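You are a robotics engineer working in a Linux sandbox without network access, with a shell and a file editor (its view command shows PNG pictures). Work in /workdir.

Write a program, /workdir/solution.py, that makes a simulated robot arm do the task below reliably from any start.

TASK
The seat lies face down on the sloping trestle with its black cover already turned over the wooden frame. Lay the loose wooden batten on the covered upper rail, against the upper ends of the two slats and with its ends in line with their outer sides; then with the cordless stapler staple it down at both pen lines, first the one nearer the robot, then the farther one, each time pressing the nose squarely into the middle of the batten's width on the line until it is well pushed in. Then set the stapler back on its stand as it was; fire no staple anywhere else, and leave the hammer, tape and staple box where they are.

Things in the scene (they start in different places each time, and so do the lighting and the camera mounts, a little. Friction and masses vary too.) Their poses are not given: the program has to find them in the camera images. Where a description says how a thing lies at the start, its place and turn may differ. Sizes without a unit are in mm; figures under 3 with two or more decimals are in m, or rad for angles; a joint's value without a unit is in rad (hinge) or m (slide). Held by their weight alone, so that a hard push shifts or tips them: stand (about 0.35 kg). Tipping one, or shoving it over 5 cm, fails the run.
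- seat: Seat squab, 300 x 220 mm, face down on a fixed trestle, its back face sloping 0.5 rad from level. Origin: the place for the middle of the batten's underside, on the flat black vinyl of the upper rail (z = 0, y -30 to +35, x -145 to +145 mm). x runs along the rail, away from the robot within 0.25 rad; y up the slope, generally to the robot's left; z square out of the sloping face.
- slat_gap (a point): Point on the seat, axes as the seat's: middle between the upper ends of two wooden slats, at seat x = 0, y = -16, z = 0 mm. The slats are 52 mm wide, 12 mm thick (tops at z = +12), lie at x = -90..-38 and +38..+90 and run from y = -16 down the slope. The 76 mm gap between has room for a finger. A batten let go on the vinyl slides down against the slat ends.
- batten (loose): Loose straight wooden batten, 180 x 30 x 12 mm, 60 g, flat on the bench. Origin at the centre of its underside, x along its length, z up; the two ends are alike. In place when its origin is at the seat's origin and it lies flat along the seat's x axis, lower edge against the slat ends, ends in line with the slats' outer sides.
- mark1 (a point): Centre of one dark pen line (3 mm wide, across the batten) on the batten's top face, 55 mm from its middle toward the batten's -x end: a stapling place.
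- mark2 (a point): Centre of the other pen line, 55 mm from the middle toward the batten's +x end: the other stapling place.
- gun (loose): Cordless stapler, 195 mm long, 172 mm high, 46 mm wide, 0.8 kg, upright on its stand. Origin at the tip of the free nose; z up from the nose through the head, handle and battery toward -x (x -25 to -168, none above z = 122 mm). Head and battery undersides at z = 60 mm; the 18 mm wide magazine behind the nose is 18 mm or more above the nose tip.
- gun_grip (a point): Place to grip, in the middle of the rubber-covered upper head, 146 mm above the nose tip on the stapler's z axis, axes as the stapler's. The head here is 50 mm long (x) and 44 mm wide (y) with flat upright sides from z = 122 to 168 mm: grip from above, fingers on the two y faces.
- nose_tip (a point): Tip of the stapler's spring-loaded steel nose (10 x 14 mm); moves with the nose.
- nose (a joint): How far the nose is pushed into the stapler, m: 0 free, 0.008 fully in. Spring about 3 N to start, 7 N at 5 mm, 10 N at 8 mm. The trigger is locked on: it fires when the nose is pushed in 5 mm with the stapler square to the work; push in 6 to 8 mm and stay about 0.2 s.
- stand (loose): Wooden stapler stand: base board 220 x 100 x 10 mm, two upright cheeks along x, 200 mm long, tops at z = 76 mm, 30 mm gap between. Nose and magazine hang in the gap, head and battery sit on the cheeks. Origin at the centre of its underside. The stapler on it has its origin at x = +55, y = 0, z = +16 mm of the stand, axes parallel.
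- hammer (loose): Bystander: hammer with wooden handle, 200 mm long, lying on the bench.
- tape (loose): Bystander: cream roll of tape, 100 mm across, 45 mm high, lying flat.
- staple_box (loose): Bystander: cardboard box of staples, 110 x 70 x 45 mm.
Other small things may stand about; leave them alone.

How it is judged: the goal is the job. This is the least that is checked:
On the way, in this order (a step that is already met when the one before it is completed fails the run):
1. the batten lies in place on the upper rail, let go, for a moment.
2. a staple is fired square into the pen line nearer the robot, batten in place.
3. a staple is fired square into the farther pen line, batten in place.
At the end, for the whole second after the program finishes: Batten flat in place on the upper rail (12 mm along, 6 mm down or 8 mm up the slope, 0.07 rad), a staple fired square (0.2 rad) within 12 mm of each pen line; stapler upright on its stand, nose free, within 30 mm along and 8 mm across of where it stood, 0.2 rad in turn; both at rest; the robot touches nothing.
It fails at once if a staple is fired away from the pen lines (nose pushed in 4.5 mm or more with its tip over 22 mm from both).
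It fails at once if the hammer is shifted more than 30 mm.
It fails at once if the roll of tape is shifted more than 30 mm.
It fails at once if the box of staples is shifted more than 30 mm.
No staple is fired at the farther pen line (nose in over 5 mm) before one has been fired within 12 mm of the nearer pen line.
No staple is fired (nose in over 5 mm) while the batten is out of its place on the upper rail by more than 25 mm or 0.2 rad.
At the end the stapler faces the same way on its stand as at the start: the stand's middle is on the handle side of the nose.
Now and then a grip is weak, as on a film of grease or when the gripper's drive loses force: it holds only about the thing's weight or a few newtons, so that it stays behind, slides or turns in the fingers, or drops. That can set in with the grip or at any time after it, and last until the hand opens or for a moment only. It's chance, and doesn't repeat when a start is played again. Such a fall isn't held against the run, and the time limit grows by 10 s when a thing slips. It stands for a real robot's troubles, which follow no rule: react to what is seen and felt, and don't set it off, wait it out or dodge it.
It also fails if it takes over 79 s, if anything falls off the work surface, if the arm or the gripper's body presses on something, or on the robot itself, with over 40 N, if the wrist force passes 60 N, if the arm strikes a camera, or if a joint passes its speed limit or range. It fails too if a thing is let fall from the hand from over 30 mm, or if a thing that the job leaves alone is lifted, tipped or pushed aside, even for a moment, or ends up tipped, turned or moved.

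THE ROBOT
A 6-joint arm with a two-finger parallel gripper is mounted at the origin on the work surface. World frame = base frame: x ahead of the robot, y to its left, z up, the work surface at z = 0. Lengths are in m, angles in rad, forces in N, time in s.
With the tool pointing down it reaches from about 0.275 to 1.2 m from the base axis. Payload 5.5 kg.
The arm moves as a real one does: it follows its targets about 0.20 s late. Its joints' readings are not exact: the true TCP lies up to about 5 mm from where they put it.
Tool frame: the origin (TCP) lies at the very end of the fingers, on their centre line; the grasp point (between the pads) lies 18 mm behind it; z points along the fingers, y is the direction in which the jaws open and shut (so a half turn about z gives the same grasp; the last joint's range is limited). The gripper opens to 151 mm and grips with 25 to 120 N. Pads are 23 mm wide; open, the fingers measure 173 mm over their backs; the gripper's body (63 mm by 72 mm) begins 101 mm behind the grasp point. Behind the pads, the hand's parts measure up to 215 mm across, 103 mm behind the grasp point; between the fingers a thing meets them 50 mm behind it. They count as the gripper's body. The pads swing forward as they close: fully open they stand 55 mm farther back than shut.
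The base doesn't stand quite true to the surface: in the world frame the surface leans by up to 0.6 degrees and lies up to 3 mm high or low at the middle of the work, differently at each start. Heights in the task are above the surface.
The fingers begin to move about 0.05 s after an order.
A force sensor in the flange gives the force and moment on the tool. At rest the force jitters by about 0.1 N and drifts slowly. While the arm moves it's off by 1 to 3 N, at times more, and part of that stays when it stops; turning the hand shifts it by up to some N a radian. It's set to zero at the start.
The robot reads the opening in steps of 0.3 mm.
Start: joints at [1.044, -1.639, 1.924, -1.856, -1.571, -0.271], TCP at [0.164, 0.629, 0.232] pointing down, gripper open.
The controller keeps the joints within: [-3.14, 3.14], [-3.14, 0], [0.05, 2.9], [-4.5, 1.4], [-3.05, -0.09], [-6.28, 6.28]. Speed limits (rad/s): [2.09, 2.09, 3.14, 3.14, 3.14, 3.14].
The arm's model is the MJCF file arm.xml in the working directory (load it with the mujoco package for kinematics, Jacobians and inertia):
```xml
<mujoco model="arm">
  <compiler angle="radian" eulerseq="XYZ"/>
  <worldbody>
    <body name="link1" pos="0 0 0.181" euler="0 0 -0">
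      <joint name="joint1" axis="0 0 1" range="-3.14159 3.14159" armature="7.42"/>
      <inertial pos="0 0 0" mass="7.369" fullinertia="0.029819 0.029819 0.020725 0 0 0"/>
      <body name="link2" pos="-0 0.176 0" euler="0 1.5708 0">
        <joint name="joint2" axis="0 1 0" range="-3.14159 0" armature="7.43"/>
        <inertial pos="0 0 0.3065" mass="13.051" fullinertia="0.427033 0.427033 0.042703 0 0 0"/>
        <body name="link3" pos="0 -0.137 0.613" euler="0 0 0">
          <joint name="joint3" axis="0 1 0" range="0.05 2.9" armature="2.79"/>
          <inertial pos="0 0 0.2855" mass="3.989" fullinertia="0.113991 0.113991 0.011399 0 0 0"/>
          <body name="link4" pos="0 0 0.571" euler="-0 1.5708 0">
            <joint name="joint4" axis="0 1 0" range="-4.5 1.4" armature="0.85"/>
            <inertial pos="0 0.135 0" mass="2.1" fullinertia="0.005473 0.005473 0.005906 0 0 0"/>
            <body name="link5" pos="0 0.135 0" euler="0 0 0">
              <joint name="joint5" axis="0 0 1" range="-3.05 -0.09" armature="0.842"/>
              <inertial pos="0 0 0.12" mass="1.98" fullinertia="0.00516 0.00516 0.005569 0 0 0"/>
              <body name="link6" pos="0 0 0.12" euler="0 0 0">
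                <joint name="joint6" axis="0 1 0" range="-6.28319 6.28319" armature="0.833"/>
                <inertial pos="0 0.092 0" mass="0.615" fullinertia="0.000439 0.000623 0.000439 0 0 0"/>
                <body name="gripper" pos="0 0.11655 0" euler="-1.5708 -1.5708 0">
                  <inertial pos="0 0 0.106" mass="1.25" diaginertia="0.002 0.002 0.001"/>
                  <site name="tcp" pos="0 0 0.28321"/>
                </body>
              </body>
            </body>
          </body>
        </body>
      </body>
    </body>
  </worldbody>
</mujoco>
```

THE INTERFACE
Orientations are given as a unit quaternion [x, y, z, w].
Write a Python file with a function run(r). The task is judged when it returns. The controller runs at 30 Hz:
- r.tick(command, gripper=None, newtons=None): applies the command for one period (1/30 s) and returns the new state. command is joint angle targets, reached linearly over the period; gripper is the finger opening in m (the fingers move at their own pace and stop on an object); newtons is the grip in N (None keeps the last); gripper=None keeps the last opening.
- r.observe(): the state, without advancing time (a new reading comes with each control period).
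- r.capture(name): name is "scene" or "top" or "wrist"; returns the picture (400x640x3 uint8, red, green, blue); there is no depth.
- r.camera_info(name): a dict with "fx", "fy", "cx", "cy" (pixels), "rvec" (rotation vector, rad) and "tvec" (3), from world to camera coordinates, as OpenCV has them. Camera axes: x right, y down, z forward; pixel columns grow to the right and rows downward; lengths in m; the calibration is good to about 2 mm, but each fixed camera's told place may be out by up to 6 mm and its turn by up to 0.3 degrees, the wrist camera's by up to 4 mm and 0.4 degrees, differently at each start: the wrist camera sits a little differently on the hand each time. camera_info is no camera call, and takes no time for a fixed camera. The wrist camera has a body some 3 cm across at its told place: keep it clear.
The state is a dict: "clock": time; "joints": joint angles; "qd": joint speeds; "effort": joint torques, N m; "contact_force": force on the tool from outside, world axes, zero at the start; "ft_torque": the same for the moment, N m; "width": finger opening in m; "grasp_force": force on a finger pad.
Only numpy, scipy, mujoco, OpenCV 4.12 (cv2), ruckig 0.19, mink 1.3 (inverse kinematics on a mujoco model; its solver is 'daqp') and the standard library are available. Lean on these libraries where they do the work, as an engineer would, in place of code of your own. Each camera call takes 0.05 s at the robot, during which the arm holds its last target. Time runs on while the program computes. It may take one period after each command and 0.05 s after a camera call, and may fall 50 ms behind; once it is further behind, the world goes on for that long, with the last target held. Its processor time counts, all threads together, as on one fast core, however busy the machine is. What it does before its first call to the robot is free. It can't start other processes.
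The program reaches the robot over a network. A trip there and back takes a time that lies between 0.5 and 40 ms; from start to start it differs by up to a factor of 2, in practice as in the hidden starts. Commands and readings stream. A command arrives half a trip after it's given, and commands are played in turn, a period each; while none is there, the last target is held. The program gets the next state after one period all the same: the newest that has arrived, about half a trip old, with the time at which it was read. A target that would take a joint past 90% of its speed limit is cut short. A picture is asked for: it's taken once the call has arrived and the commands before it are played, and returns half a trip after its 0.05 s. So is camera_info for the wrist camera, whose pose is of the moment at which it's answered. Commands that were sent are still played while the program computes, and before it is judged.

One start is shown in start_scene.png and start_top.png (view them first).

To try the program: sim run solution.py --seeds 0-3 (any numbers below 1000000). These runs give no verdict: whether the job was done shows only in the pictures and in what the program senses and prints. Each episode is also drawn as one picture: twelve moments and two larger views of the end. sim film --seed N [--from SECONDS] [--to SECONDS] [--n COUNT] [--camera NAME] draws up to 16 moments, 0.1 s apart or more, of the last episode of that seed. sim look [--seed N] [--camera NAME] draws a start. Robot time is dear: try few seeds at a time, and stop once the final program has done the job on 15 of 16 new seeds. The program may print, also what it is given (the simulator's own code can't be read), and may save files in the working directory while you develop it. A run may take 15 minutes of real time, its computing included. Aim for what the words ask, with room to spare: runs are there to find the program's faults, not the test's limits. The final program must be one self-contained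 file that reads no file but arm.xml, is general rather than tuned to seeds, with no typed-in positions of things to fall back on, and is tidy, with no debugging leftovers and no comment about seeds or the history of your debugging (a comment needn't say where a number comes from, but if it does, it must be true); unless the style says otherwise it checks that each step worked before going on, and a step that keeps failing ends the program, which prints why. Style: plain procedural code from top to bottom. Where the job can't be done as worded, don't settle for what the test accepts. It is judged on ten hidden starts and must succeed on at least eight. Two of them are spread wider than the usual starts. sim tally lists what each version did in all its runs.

View /workdir/start_scene.png

View /workdir/start_top.png

```bash
cd /workdir; ls -la; sim --help; sim run --help; sim look --help; sim film --help; nproc; python -V
```

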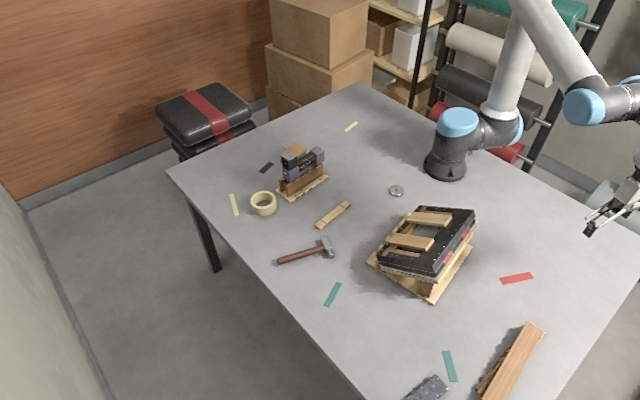

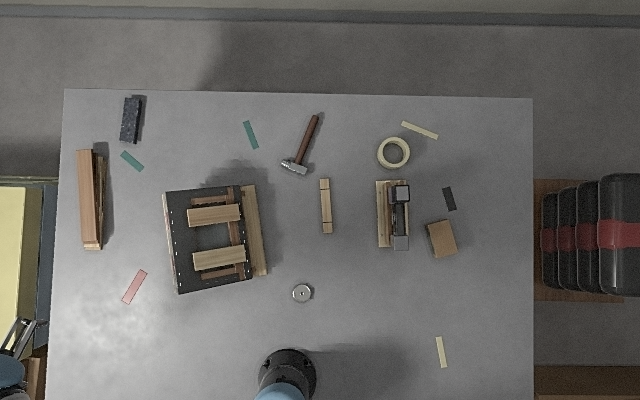

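```text
total 696
drwxr-xr-x  3 agent agent   4096 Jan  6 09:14 .
drwxr-xr-x 23 root  root    4096 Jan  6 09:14 ..
-rw-r--r--  1 agent agent   1917 Jan  1  1970 arm.xml
drwxr-xr-x  2 agent agent   4096 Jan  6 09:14 pics
-rw-r--r--  1 agent agent 340788 Jan  1  1970 start_scene.png
-rw-r--r--  1 agent agent 350937 Jan  1  1970 start_top.png
usage: sim [-h] {run,look,film,tally} ...

positional arguments:
  {run,look,film,tally}

options:
  -h, --help            show this help message and exit
usage: sim run [-h] [--seeds SEEDS] [--film] program

positional arguments:
  program

options:
  -h, --help     show this help message and exit
  --seeds SEEDS
  --film
usage: sim look [-h] [--seed SEED] [--camera CAMERA]

options:
  -h, --help       show this help message and exit
  --seed SEED
  --camera CAMERA
usage: sim film [-h] [--seed SEED] [--from START] [--to STOP] [--n N]
                [--camera CAMERA]

options:
  -h, --help       show this help message and exit
  --seed SEED
  --from START
  --to STOP
  --n N
  --camera CAMERA
4
Python 3.13.15
```

```bash
cd /workdir; for s in 1 2 3 4 5 6 7 8; do sim look --seed $s --camera top; done; sim look --seed 1 --camera wrist; sim look --seed 1; ls pics; sim tally
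```

```text
picture: /workdir/pics/look_1.png
picture: /workdir/pics/look_2.png
picture: /workdir/pics/look_3.png
picture: /workdir/pics/look_4.png
picture: /workdir/pics/look_5.png
picture: /workdir/pics/look_6.png
picture: /workdir/pics/look_7.png
picture: /workdir/pics/look_8.png
picture: /workdir/pics/look_9.png
picture: /workdir/pics/look_10.png
look_1.png
look_10.png
look_2.png
look_3.png
look_4.png
look_5.png
look_6.png
look_7.png
look_8.png
look_9.png
no runs yet
```

```bash
cd /workdir; python -c "
import cv2,numpy as np
im=[cv2.imread(f'pics/look_{i}.png') for i in range(1,11)]
print([i.shape for i in im])
cv2.imwrite('m.png',np.vstack([np.hstack(im[i:i+2]) for i in range(0,8,2)]))
cv2.imwrite('m2.png',im[8])
"
```

View /workdir/m.png

View /workdir/m2.png

```text
[(400, 640, 3), (400, 640, 3), (400, 640, 3), (400, 640, 3), (400, 640, 3), (400, 640, 3), (400, 640, 3), (400, 640, 3), (400, 640, 3), (400, 640, 3)]
```

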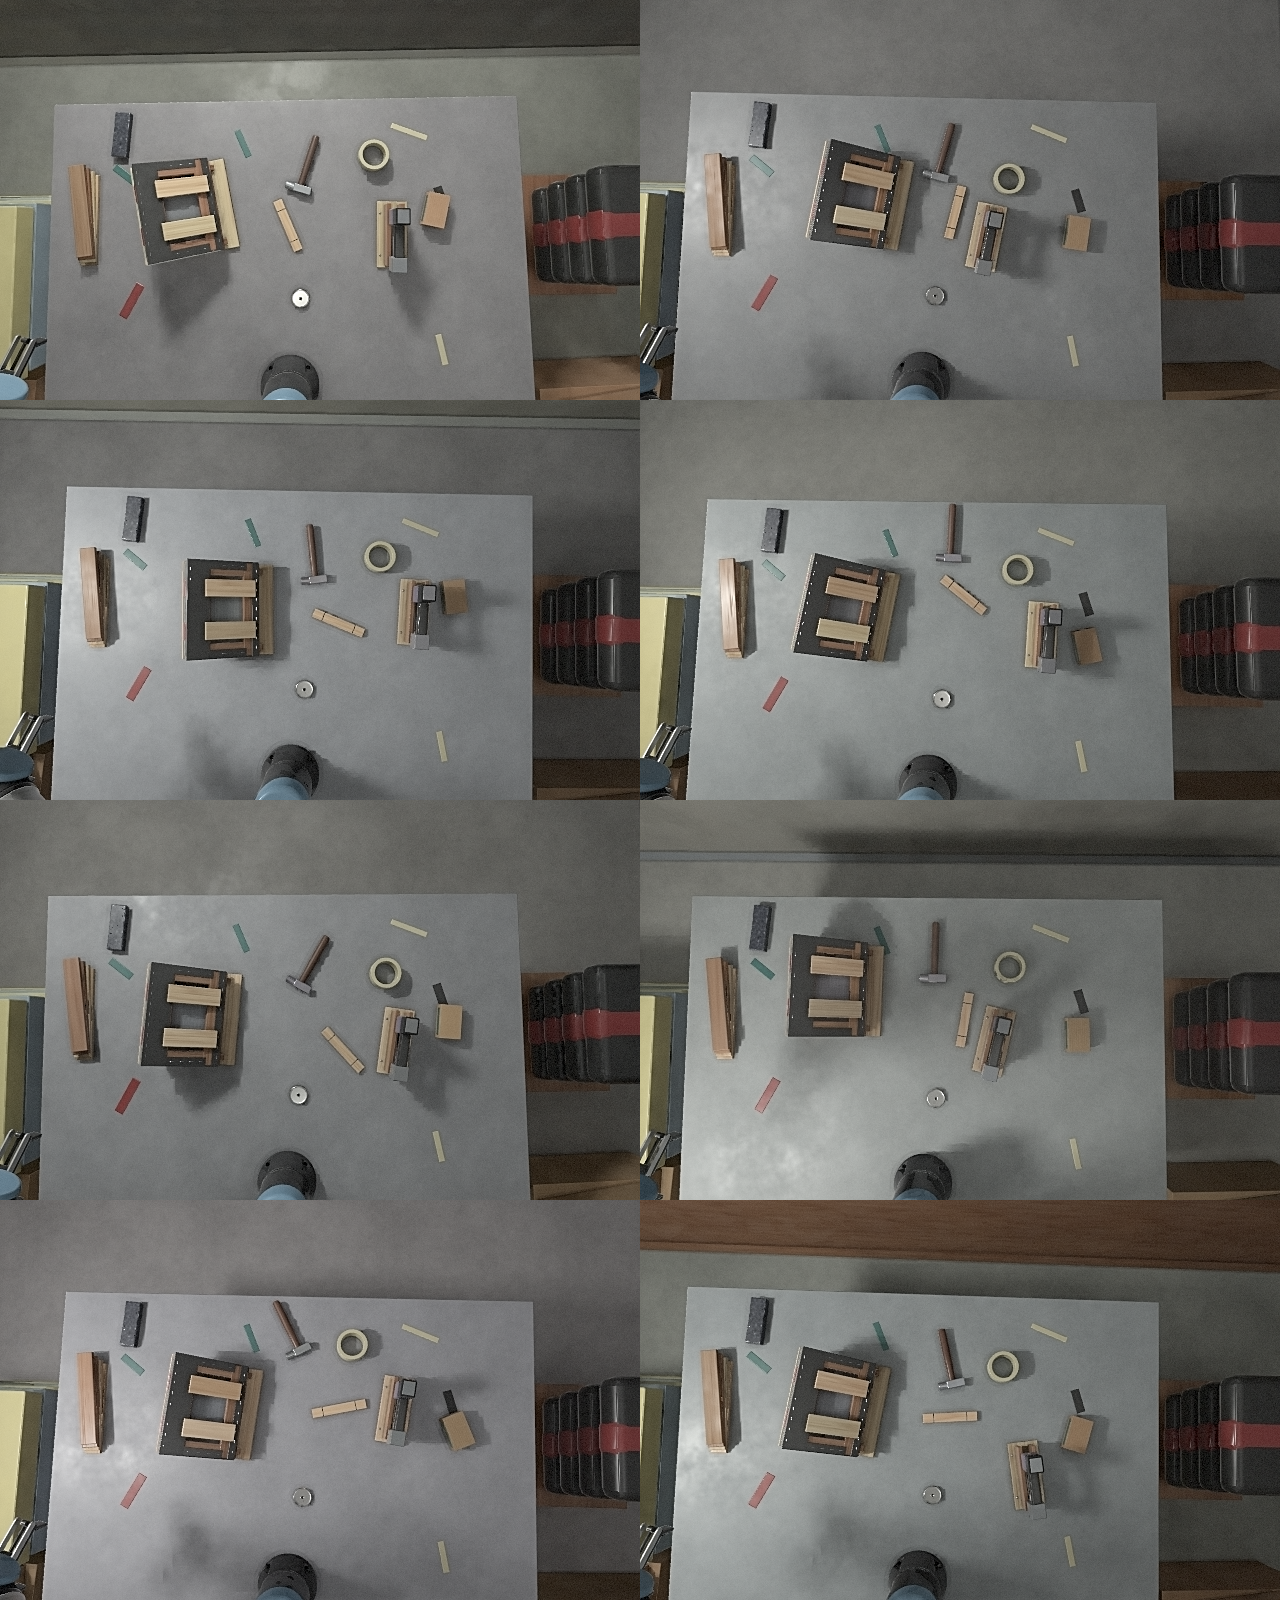

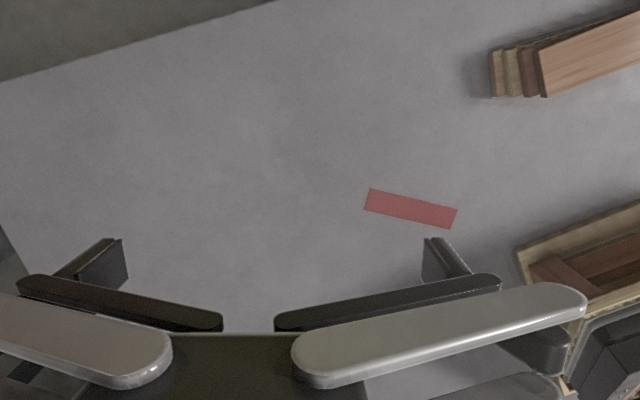

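```bash
cd /workdir; mkdir -p d; cat > probe.py <<'E'
import numpy as np, cv2, mujoco, pickle, time
def run(r):
    m=mujoco.MjModel.from_xml_path('arm.xml'); d=mujoco.MjData(m)
    s=r.observe(); print(s)
    d.qpos[:]=s['joints']; mujoco.mj_kinematics(m,d)
    p=d.site_xpos[0]; R=d.site_xmat[0].reshape(3,3); print(p,R)
    for c in ['scene','top','wrist']:
        i=r.camera_info(c); Rc=cv2.Rodrigues(np.array(i['rvec'],float))[0]; C=-Rc.T@np.array(i['tvec'])
        print(c,i,C,Rc.T)
    print(R.T@(C-p), R.T@Rc.T)
    q=np.array(s['joints'])
    for k in range(40):
        s=r.tick(q,0.0,40); print(round(s['clock'],3),s['width'],s['grasp_force'],np.round(s['contact_force'],2))
E
sim run probe.py --seeds 1
```

```text
seed 1: ran (2.68 s)
  peaks (forces smoothed over 0.04 s; joint_speed as a share of its limit): {'wrist_N': 0.23, 'joint_speed': 0.0}
  printed:
    {'clock': 0.0, 'joints': array([ 1.04400378, -1.63868985,  1.92420393, -1.85631508, -1.57079306,
           -0.27098914]), 'qd': array([ 1.39895164e-04,  6.69796251e-05, -2.12905863e-04, -3.49857076e-06,
            1.08528352e-03,  8.84827761e-04]), 'effort': array([-4.12955964e-01, -3.99987768e+01, -4.71756995e+01, -4.56330165e+00,
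            1.62543337e-02,  3.19890429e-02]), 'contact_force': array([0., 0., 0.]), 'ft_torque': array([0.01261403, 0.00840887, 0.0047531 ]), 'grasp_force': 0.0, 'width': 0.15069600000000002}
    [0.16446977 0.62886832 0.23200296] [[ 2.53019203e-01  9.67461257e-01 -6.15044505e-07]
     [ 9.67461257e-01 -2.53019203e-01 -1.59561553e-06]
     [-1.69931428e-06 -1.91310360e-07 -1.00000000e+00]]
    scene {'fx': 396.11392001438355, 'fy': 396.11392001438355, 'cx': 328.0675569109317, 'cy': 197.68404903362975, 'rvec': array([ 0.94863877,  2.51509225, -0.9980147 ]), 'tvec': array([ 0.50217742, -0.15646129,  1.74922832])} [1.26077001 0.6436947  1.15437348] [[-0.74780455  0.47528824 -0.46356169]
     [ 0.66381842  0.54740867 -0.50959675]
     [ 0.01155235 -0.68879956 -0.72485979]]
    top {'fx': 379.26661387410434, 'fy': 379.26661387410434, 'cx': 321.44799960053325, 'cy': 197.5395743583085, 'rvec': array([ 2.16526748, -2.20948782,  0.07126055]), 'tvec': array([-0.0944526 ,  0.60463669,  1.2414369 ])} [ 0.51948839 -0.10683649  1.2784327 ] [[-2.01654092e-02 -9.97622685e-01  6.58963909e-02]
     [-9.99795569e-01  2.02188104e-02  1.43516161e-04]
     [-1.47552161e-03 -6.58800255e-02 -9.97826460e-01]]
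    wrist {'fx': 363.99787530229565, 'fy': 363.99787530229565, 'cx': 318.7306642009965, 'cy': 200.44351986898258, 'rvec': array([-2.80000841,  0.36054683,  0.06019273]), 'tvec': array([-0.0208953 ,  0.55447996,  0.66453499])} [0.20731169 0.70617966 0.45587667] [[ 0.96732462 -0.24021482 -0.08111665]
     [-0.25353765 -0.91812803 -0.30456456]
     [-0.00131455  0.31517893 -0.94903136]]
    [ 0.08563517  0.0218866  -0.22387387] [[-5.36149356e-04 -9.49032798e-01 -3.15176874e-01]
     [ 9.99998993e-01 -9.45675935e-05 -1.41635096e-03]
     [ 1.31435800e-03 -3.15177315e-01  9.49031892e-01]]
    0.05 0.15069600000000002 0.0 [-0.03  0.02  0.22]
    0.083 0.15069600000000002 0.0 [-0.16  0.17 -0.12]
    0.117 0.148785 0.0 [ 0.31 -0.02  0.02]
    0.15 0.145509 0.0 [0.11 0.03 0.05]
    0.183 0.141687 0.0 [0.13 0.13 0.12]
    0.217 0.13759200000000002 0.0 [0.06 0.1  0.23]
    0.25 0.133224 0.0 [-0.05  0.01 -0.41]
    0.283 0.12831 0.0 [ 0.16 -0.07  0.06]
    0.317 0.12285000000000001 0.0 [-0.02 -0.01  0.1 ]
    0.35 0.11739000000000001 0.0 [-0.07  0.23  0.28]
    0.383 0.11138400000000001 0.0 [ 0.1   0.17 -0.21]
    0.417 0.10483200000000001 0.0 [ 0.38  0.38 -0.22]
    0.45 0.09828 0.0 [-0.01 -0.    0.37]
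    0.483 0.09145500000000001 0.0 [ 0.06 -0.15 -0.05]
    0.517 0.08463000000000001 0.0 [-0.34  0.16 -0.4 ]
    0.55 0.07917 0.0 [-0.02  0.03  0.2 ]
    0.583 0.07371000000000001 0.0 [-0.04  0.07 -0.29]
    0.617 0.068523 0.0 [ 0.02 -0.06 -0.07]
    0.65 0.06306300000000001 0.0 [ 0.05  0.1  -0.17]
    0.683 0.057876000000000004 0.0 [ 0.35  0.4  -0.29]
    0.717 0.052416000000000004 0.0 [-0.05 -0.03 -0.01]
    0.75 0.04722900000000001 0.0 [ 0.01  0.4  -0.35]
    0.783 0.041769 0.0 [-0.02  0.06 -0.05]
    0.817 0.036582 0.0 [-0.11  0.24 -0.17]
    0.85 0.031122000000000004 0.0 [-0.05  0.08  0.17]
    0.883 0.025935000000000003 0.0 [-0.02  0.17 -0.24]
    0.917 0.020475 0.0 [ 0.09 -0.19  0.08]
    0.95 0.015288000000000001 0.0 [ 0.11 -0.15 -0.12]
    0.983 0.009828 0.0 [-0.13  0.1  -0.15]
    1.017 0.004368 0.0 [0.11 0.14 0.17]
    1.05 0.000546 0.0 [ 0.12 -0.13 -0.08]
    1.083 0.0 0.0 [0.11 0.11 0.  ]
    1.117 0.0 0.0 [0.12 0.03 0.1 ]
    1.15 0.0 0.0 [0.04 0.14 0.04]
    1.183 0.0 0.0 [-0.02  0.2   0.23]
    1.217 0.0 0.0 [-0.05 -0.13  0.06]
    1.25 0.0 0.0 [ 0.11 -0.25  0.22]
    1.283 0.0 0.0 [-0.06  0.06  0.  ]
    1.317 -0.0 0.0 [-0.03 -0.12 -0.  ]
    1.35 0.0 0.0 [ 0.07 -0.23  0.  ]
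seed 1 drawn, picture: /workdir/pics/film_1_1.png
1 run
```

```bash
cd /workdir; cat > probe.py <<'E'
import numpy as np, cv2, pickle
def run(r):
    o={c:(r.capture(c),r.camera_info(c)) for c in ['scene','top','wrist']}
    o['q']=r.observe()['joints']
    k='%08d'%int(abs(o['top'][1]['tvec'][0])*1e8)
    pickle.dump(o,open(f'd/s_{k}.pkl','wb')); print(k)
E
sim run probe.py --seeds 0-19 | grep -E "^seed.*ran|^    [0-9]" | paste - - | tee seeds.txt; ls d
```

```text
seed 0: ran (1.56 s)	    11698027
seed 1: ran (1.57 s)	    09445260
seed 2: ran (1.56 s)	    13108741
seed 3: ran (1.54 s)	    10816188
seed 4: ran (1.56 s)	    10730919
seed 5: ran (1.53 s)	    10970322
seed 6: ran (1.54 s)	    13171584
seed 7: ran (1.53 s)	    11385192
seed 8: ran (1.57 s)	    14438741
seed 9: ran (1.54 s)	    09765884
seed 10: ran (1.53 s)	    13915019
seed 11: ran (1.57 s)	    09488703
seed 12: ran (1.53 s)	    12129972
seed 13: ran (1.52 s)	    10170778
seed 14: ran (1.57 s)	    13118063
seed 15: ran (1.58 s)	    10465772
seed 16: ran (1.58 s)	    08888393
seed 17: ran (1.53 s)	    10105472
seed 18: ran (1.55 s)	    11015298
seed 19: ran (1.58 s)	    12207558
s_08888393.pkl
s_09445260.pkl
s_09488703.pkl
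s_09765884.pkl
s_10105472.pkl
s_10170778.pkl
s_10465772.pkl
s_10730919.pkl
s_10816188.pkl
s_10970322.pkl
s_11015298.pkl
s_11385192.pkl
s_11698027.pkl
s_12129972.pkl
s_12207558.pkl
s_13108741.pkl
s_13118063.pkl
s_13171584.pkl
s_13915019.pkl
s_14438741.pkl
```

```bash
cd /workdir; cat > dev.py <<'E'
import pickle,cv2,numpy as np
S={int(l.split()[1][:-1]):pickle.load(open(f'd/s_{l.split()[-1]}.pkl','rb')) for l in open('seeds.txt')}
def save(n,im): cv2.imwrite(n,np.ascontiguousarray(im[...,::-1]))
def grid(ims,n):
    ims=list(ims)
    while len(ims)%n: ims.append(ims[0]*0)
    return np.vstack([np.hstack(ims[i:i+n]) for i in range(0,len(ims),n)])
E
python -c "
from dev import *
save('m.png',grid([S[i]['top'][0][90:340,110:500] for i in range(20)],4))
save('m2.png',grid([cv2.resize(S[i][c][0][y:y+200,x:x+320],None,fx=2.8,fy=2.8,interpolation=cv2.INTER_CUBIC) for i in (0,9,12) for c,x,y in (('top',140,110),('scene',200,120))],2))
"
```

View /workdir/m.png

View /workdir/m2.png

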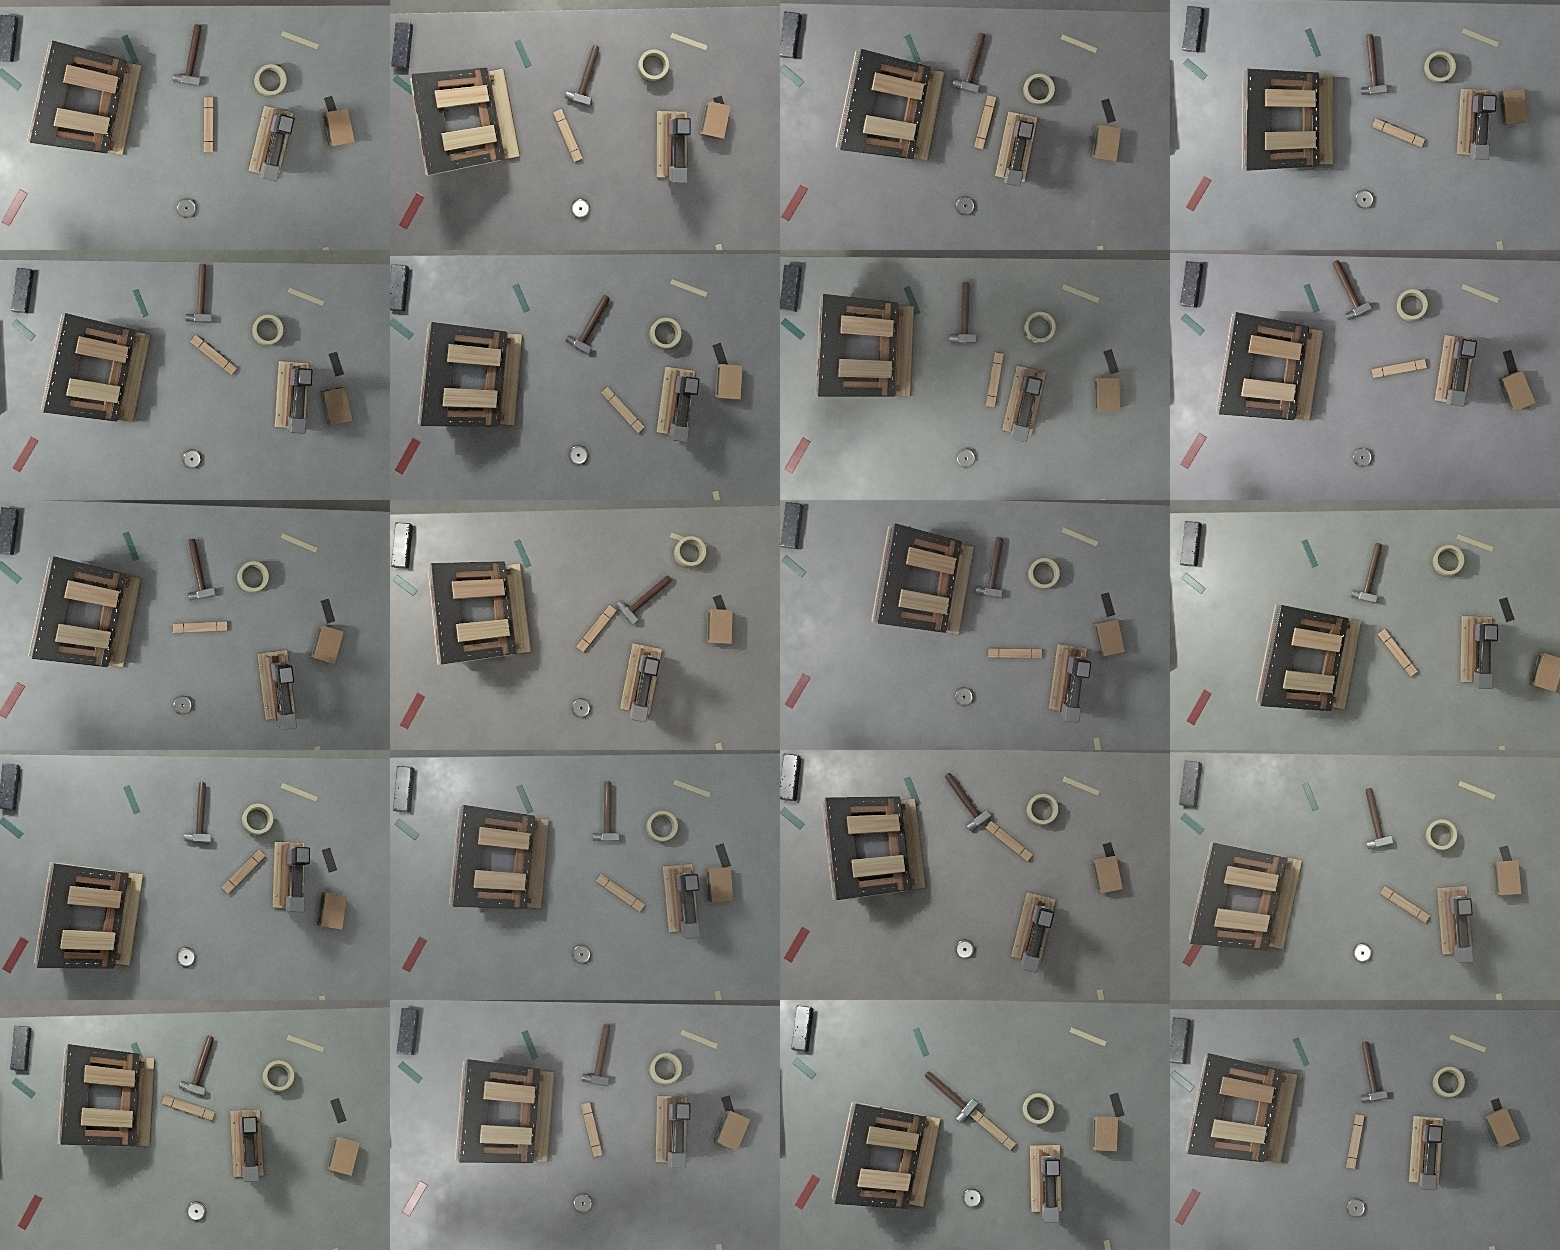

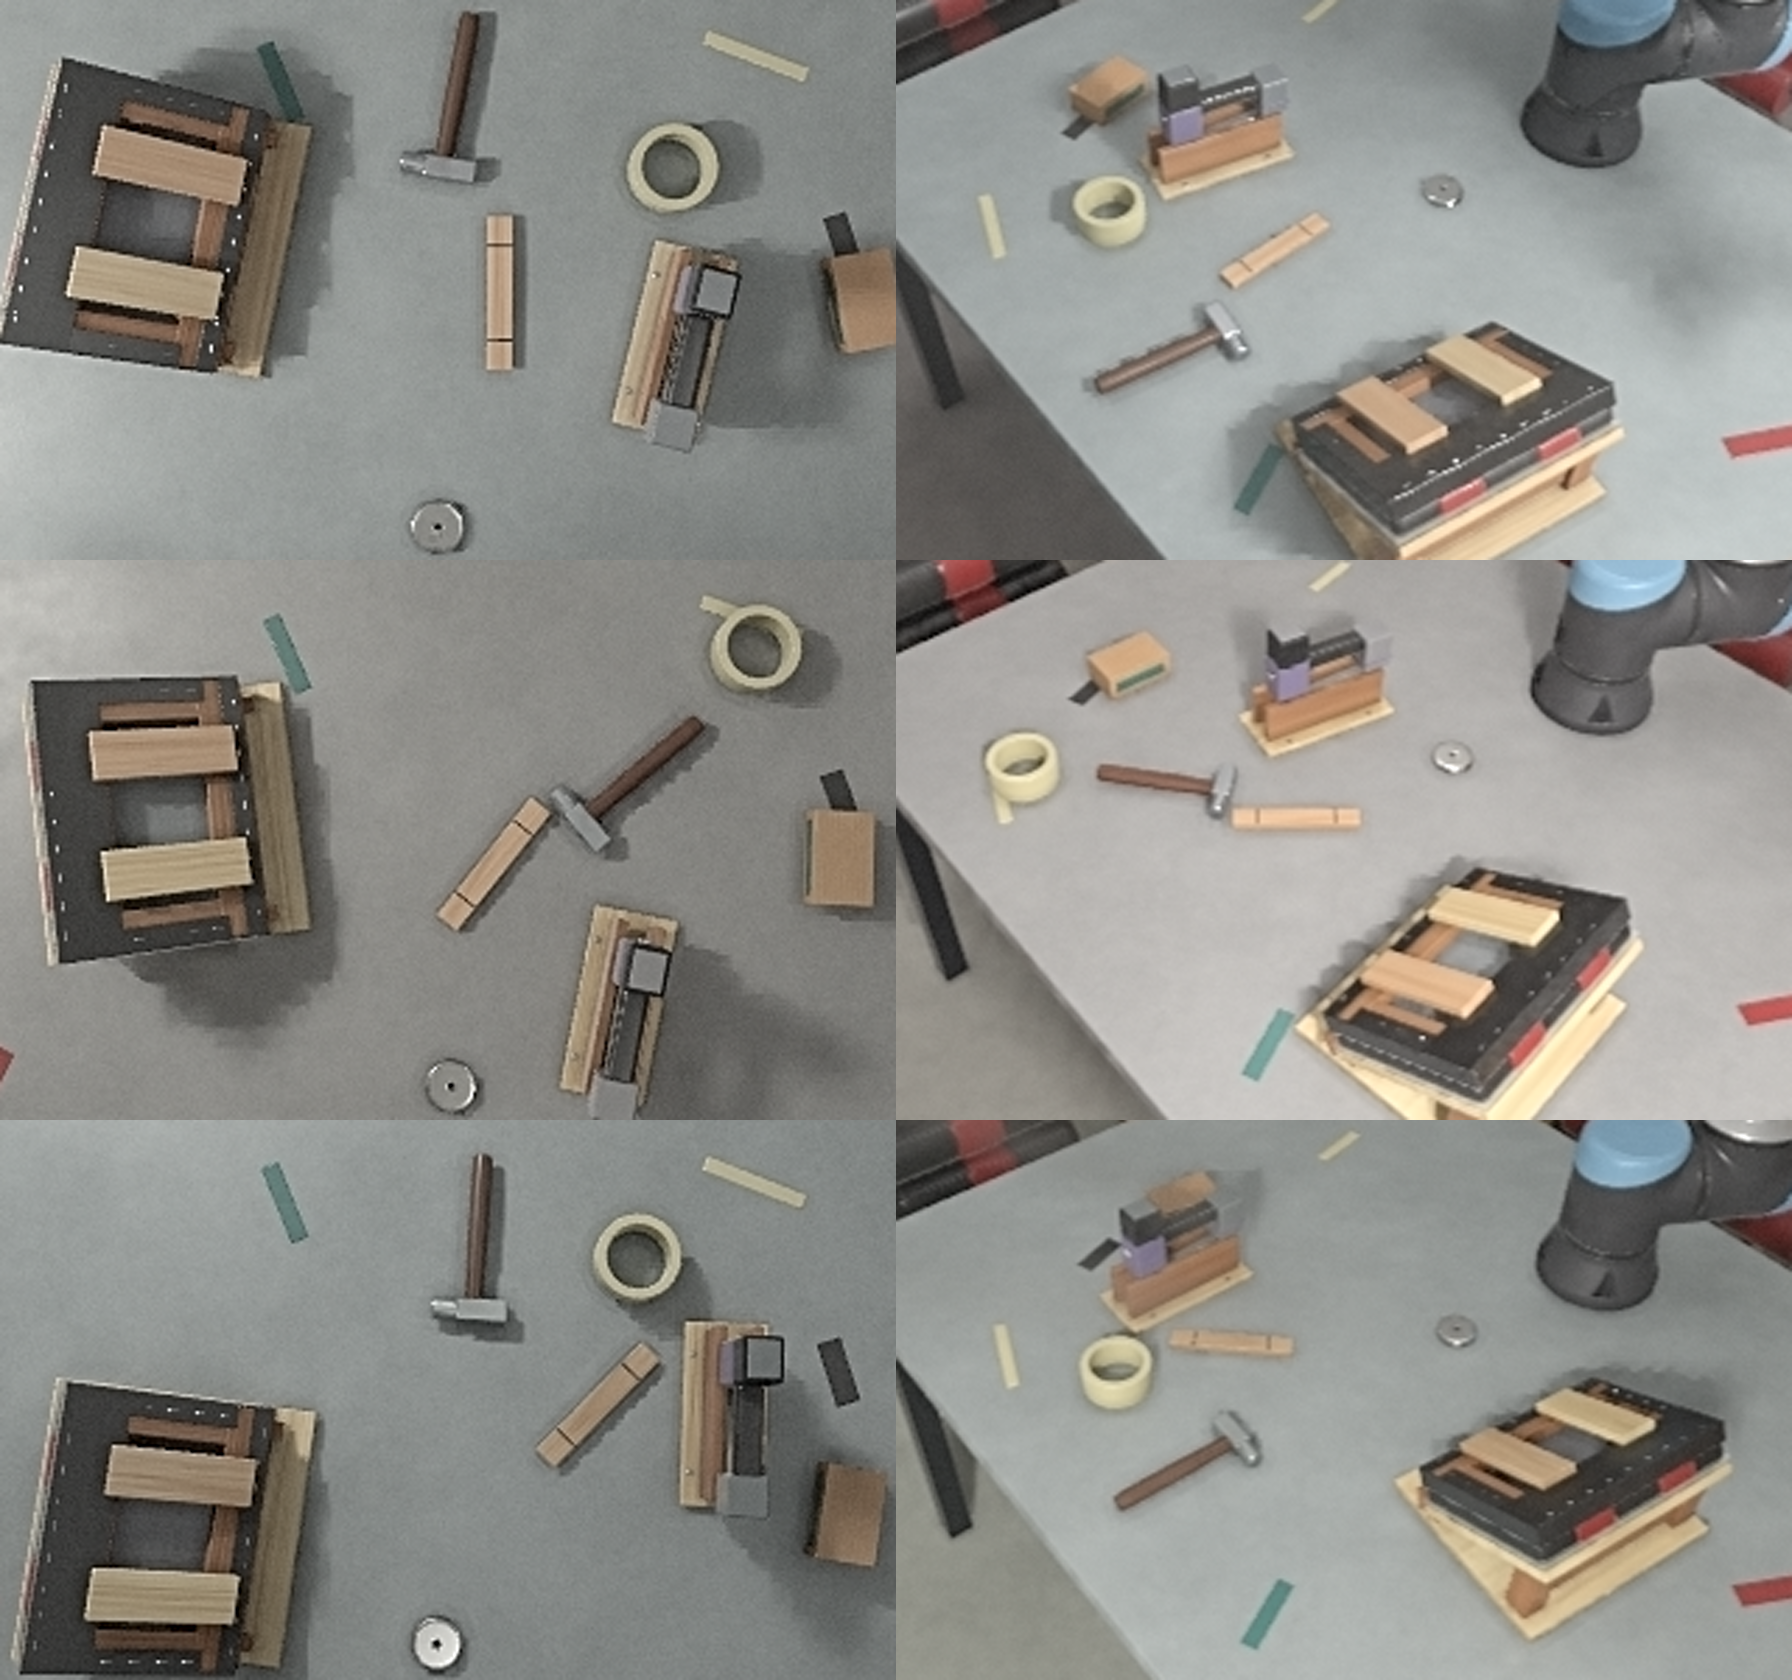

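```bash
cd /workdir; cat > coarse.py <<'E'
import numpy as np, cv2
from scipy.spatial.transform import Rotation
SLOPE=0.5
def pose(p=(0,0,0), yaw=0.0, roll=0.0, pitch=0.0):
    T=np.eye(4); T[:3,:3]=Rotation.from_euler('ZYX',[yaw,pitch,roll]).as_matrix(); T[:3,3]=p; return T
def apply(T,p): return np.asarray(p)@T[:3,:3].T+T[:3,3]
def make_view(img,info):
    T=np.eye(4); T[:3,:3]=Rotation.from_rotvec(info['rvec']).as_matrix(); T[:3,3]=info['tvec']
    K=np.array([[info['fx'],0,info['cx']],[0,info['fy'],info['cy']],[0,0,1.]])
    return dict(img=img.astype(np.float32),K=K,T=T)
def project(v,p):
    h=apply(v['T'],p)@v['K'].T
    return h[...,:2]/h[...,2:]
CELL=0.003; X0,Y0,NX,NY=0.15,-0.7,290,470
def plan(v,im,z):
    G=np.array([[CELL,0,X0],[0,CELL,Y0],[0,0,z],[0,0,1]])
    return cv2.warpPerspective(im,v['K']@v['T'][:3]@G,(NX,NY),flags=cv2.INTER_LINEAR|cv2.WARP_INVERSE_MAP)
def maps(v):
    im=v['img']; g=np.median(plan(v,im,0).reshape(-1,3),axis=0)
    n=im/g; R,G,B=cv2.split(n); L=n.mean(2)
    warm=np.clip(((R-B)/(R+B+0.1)-0.04)/0.08,0,1)*np.clip(((R-G)/(R+G+.1)+0.0)/0.02,0,1)
    wood=warm*np.clip((R-0.75)/0.3,0,1)
    dark=np.clip((0.75-L)/0.25,0,1)*(1-warm)
    return dict(warm=warm,wood=wood,dark=dark)
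def search(layers,yaws):
    best=(-9,)
    n=60; g=np.arange(-n,n+1)*CELL; X,Y=np.meshgrid(g,g)
    for a in yaws:
        x=X*np.cos(a)+Y*np.sin(a); y=-X*np.sin(a)+Y*np.cos(a)
        s=0
        for m,rects in layers:
            k=np.zeros(X.shape,np.float32)
            for w,x0,x1,y0,y1 in rects:
                i=(x>=x0)&(x<=x1)&(y>=y0)&(y<=y1); k+=w*i/i.sum()
            s=s+cv2.filter2D(m,-1,k,borderType=cv2.BORDER_CONSTANT)
        _,sc,_,(i,j)=cv2.minMaxLoc(s)
        if sc>best[0]: best=(sc,X0+i*CELL,Y0+j*CELL,a)
    return best
def coarse(v):
    m=maps(v)
    seat=search([(plan(v,m['wood'],0.13),[(.25,-.088,-.04,-.13,-.025),(.25,.04,.088,-.13,-.025),(-.25,-.034,.034,-.1,-.025),(-.25,-.09,.09,-.015,.02)]),
                 (plan(v,m['dark'],0.13),[(.5,-.14,.14,-.015,.03)])],np.arange(-.4,.41,.05))
    bat=search([(plan(v,m['wood'],0.012),[(1,-.09,.09,-.013,.013),(-.4,-.09,.09,.019,.03),(-.4,-.09,.09,-.03,-.019),(-.15,.094,.105,-.015,.015),(-.15,-.105,-.094,-.015,.015)])],np.arange(-np.pi/2,np.pi/2,.07))
    gun=search([(plan(v,m['warm'],0.01),[(.35,-.108,.108,.02,.048),(.35,-.108,.108,-.048,-.02),(-.2,-.11,.11,.054,.07),(-.2,-.11,.11,-.07,-.054),(.1,.09,.108,-.05,.05),(-.15,.114,.13,-.05,.05),(-.15,-.13,-.114,-.05,.05)]),
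                (plan(v,m['dark'],0.14),[(.3,-.06,.03,-.012,.012)]),(plan(v,m['warm'],0.18),[(-.3,.035,.075,-.02,.02)])],np.arange(-.7,.71,.05))
    return seat,bat,gun
if __name__=='__main__':
    from dev import *; import time
    out=[]
    for i in range(20):
        v=make_view(*S[i]['top']); t=time.process_time(); c=coarse(v); print(i,round(time.process_time()-t,2),np.round(c,3).tolist())
        im=S[i]['top'][0].copy()
        for (s,x,y,a),z,(l,w0,w1) in zip(c,(.13,.012,.01),((.09,-.14,-.02),(.09,-.015,.015),(.11,-.05,.05))):
            p=project(v,apply(pose((x,y,z),a),[[-l,w0,0],[l,w0,0],[l,w1,0],[-l,w1,0]]))
            cv2.polylines(im,[np.round(p).astype(np.int32)],True,(0,255,0))
        out.append(im[90:340,110:500])
    save('m.png',grid(out,4))
E
python coarse.py
```

View /workdir/m.png

```text
0 0.92 [[0.837, 0.645, 0.35, -0.2], [0.875, 0.552, -0.109, -0.031], [0.666, 0.495, -0.316, -0.25]]
1 0.87 [[0.819, 0.561, 0.404, 0.15], [0.887, 0.516, 0.011, 0.389], [0.704, 0.477, -0.337, 0.0]]
2 0.84 [[0.904, 0.618, 0.272, -0.2], [0.912, 0.561, -0.1, -0.241], [0.81, 0.48, -0.208, -0.15]]
3 0.85 [[0.972, 0.534, 0.281, 0.05], [0.914, 0.501, -0.151, 1.229], [0.716, 0.543, -0.403, -0.05]]
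4 0.86 [[0.964, 0.576, 0.347, -0.15], [0.9, 0.621, -0.103, 0.879], [0.698, 0.489, -0.367, -0.05]]
5 0.83 [[0.954, 0.546, 0.371, -0.1], [0.889, 0.423, -0.184, 0.739], [0.725, 0.444, -0.361, -0.15]]
6 0.88 [[0.86, 0.63, 0.356, -0.0], [0.786, 0.534, -0.133, -0.171], [0.639, 0.465, -0.235, -0.2]]
7 0.86 [[0.936, 0.561, 0.332, -0.1], [0.901, 0.567, -0.151, -1.361], [0.684, 0.57, -0.337, -0.1]]
8 0.81 [[0.911, 0.579, 0.344, -0.15], [0.909, 0.534, -0.091, -1.501], [0.754, 0.348, -0.349, 0.15]]
9 0.77 [[0.931, 0.603, 0.356, 0.1], [0.868, 0.546, -0.094, -0.731], [0.739, 0.375, -0.238, -0.2]]
10 0.79 [[0.958, 0.666, 0.17, -0.15], [0.915, 0.426, -0.205, -1.571], [0.694, 0.345, -0.388, -0.1]]
11 0.82 [[0.942, 0.453, 0.203, -0.2], [0.9, 0.45, -0.151, 0.669], [0.71, 0.459, -0.415, -0.05]]
12 0.83 [[0.972, 0.423, 0.338, -0.1], [0.905, 0.561, -0.226, -0.801], [0.724, 0.549, -0.373, -0.05]]
13 0.89 [[0.886, 0.606, 0.296, -0.1], [0.922, 0.483, -0.169, 0.949], [0.744, 0.465, -0.37, 0.1]]
14 0.9 [[0.902, 0.591, 0.332, 0.15], [0.84, 0.636, -0.175, 0.879], [0.744, 0.348, -0.262, -0.2]]
15 0.88 [[0.819, 0.465, 0.41, -0.15], [0.782, 0.438, -0.172, 1.019], [0.683, 0.387, -0.34, 0.1]]
16 0.87 [[0.955, 0.651, 0.314, -0.05], [0.902, 0.618, -0.022, 1.229], [0.908, 0.492, -0.217, 0.05]]
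17 0.84 [[0.755, 0.564, 0.287, -0.05], [0.889, 0.513, -0.058, 0.249], [0.633, 0.519, -0.325, 0.0]]
18 0.85 [[0.956, 0.426, 0.311, -0.15], [0.836, 0.507, -0.103, 0.879], [0.744, 0.351, -0.28, 0.05]]
19 0.82 [[0.763, 0.615, 0.401, -0.2], [0.865, 0.501, -0.031, -0.171], [0.741, 0.474, -0.268, -0.05]]
```

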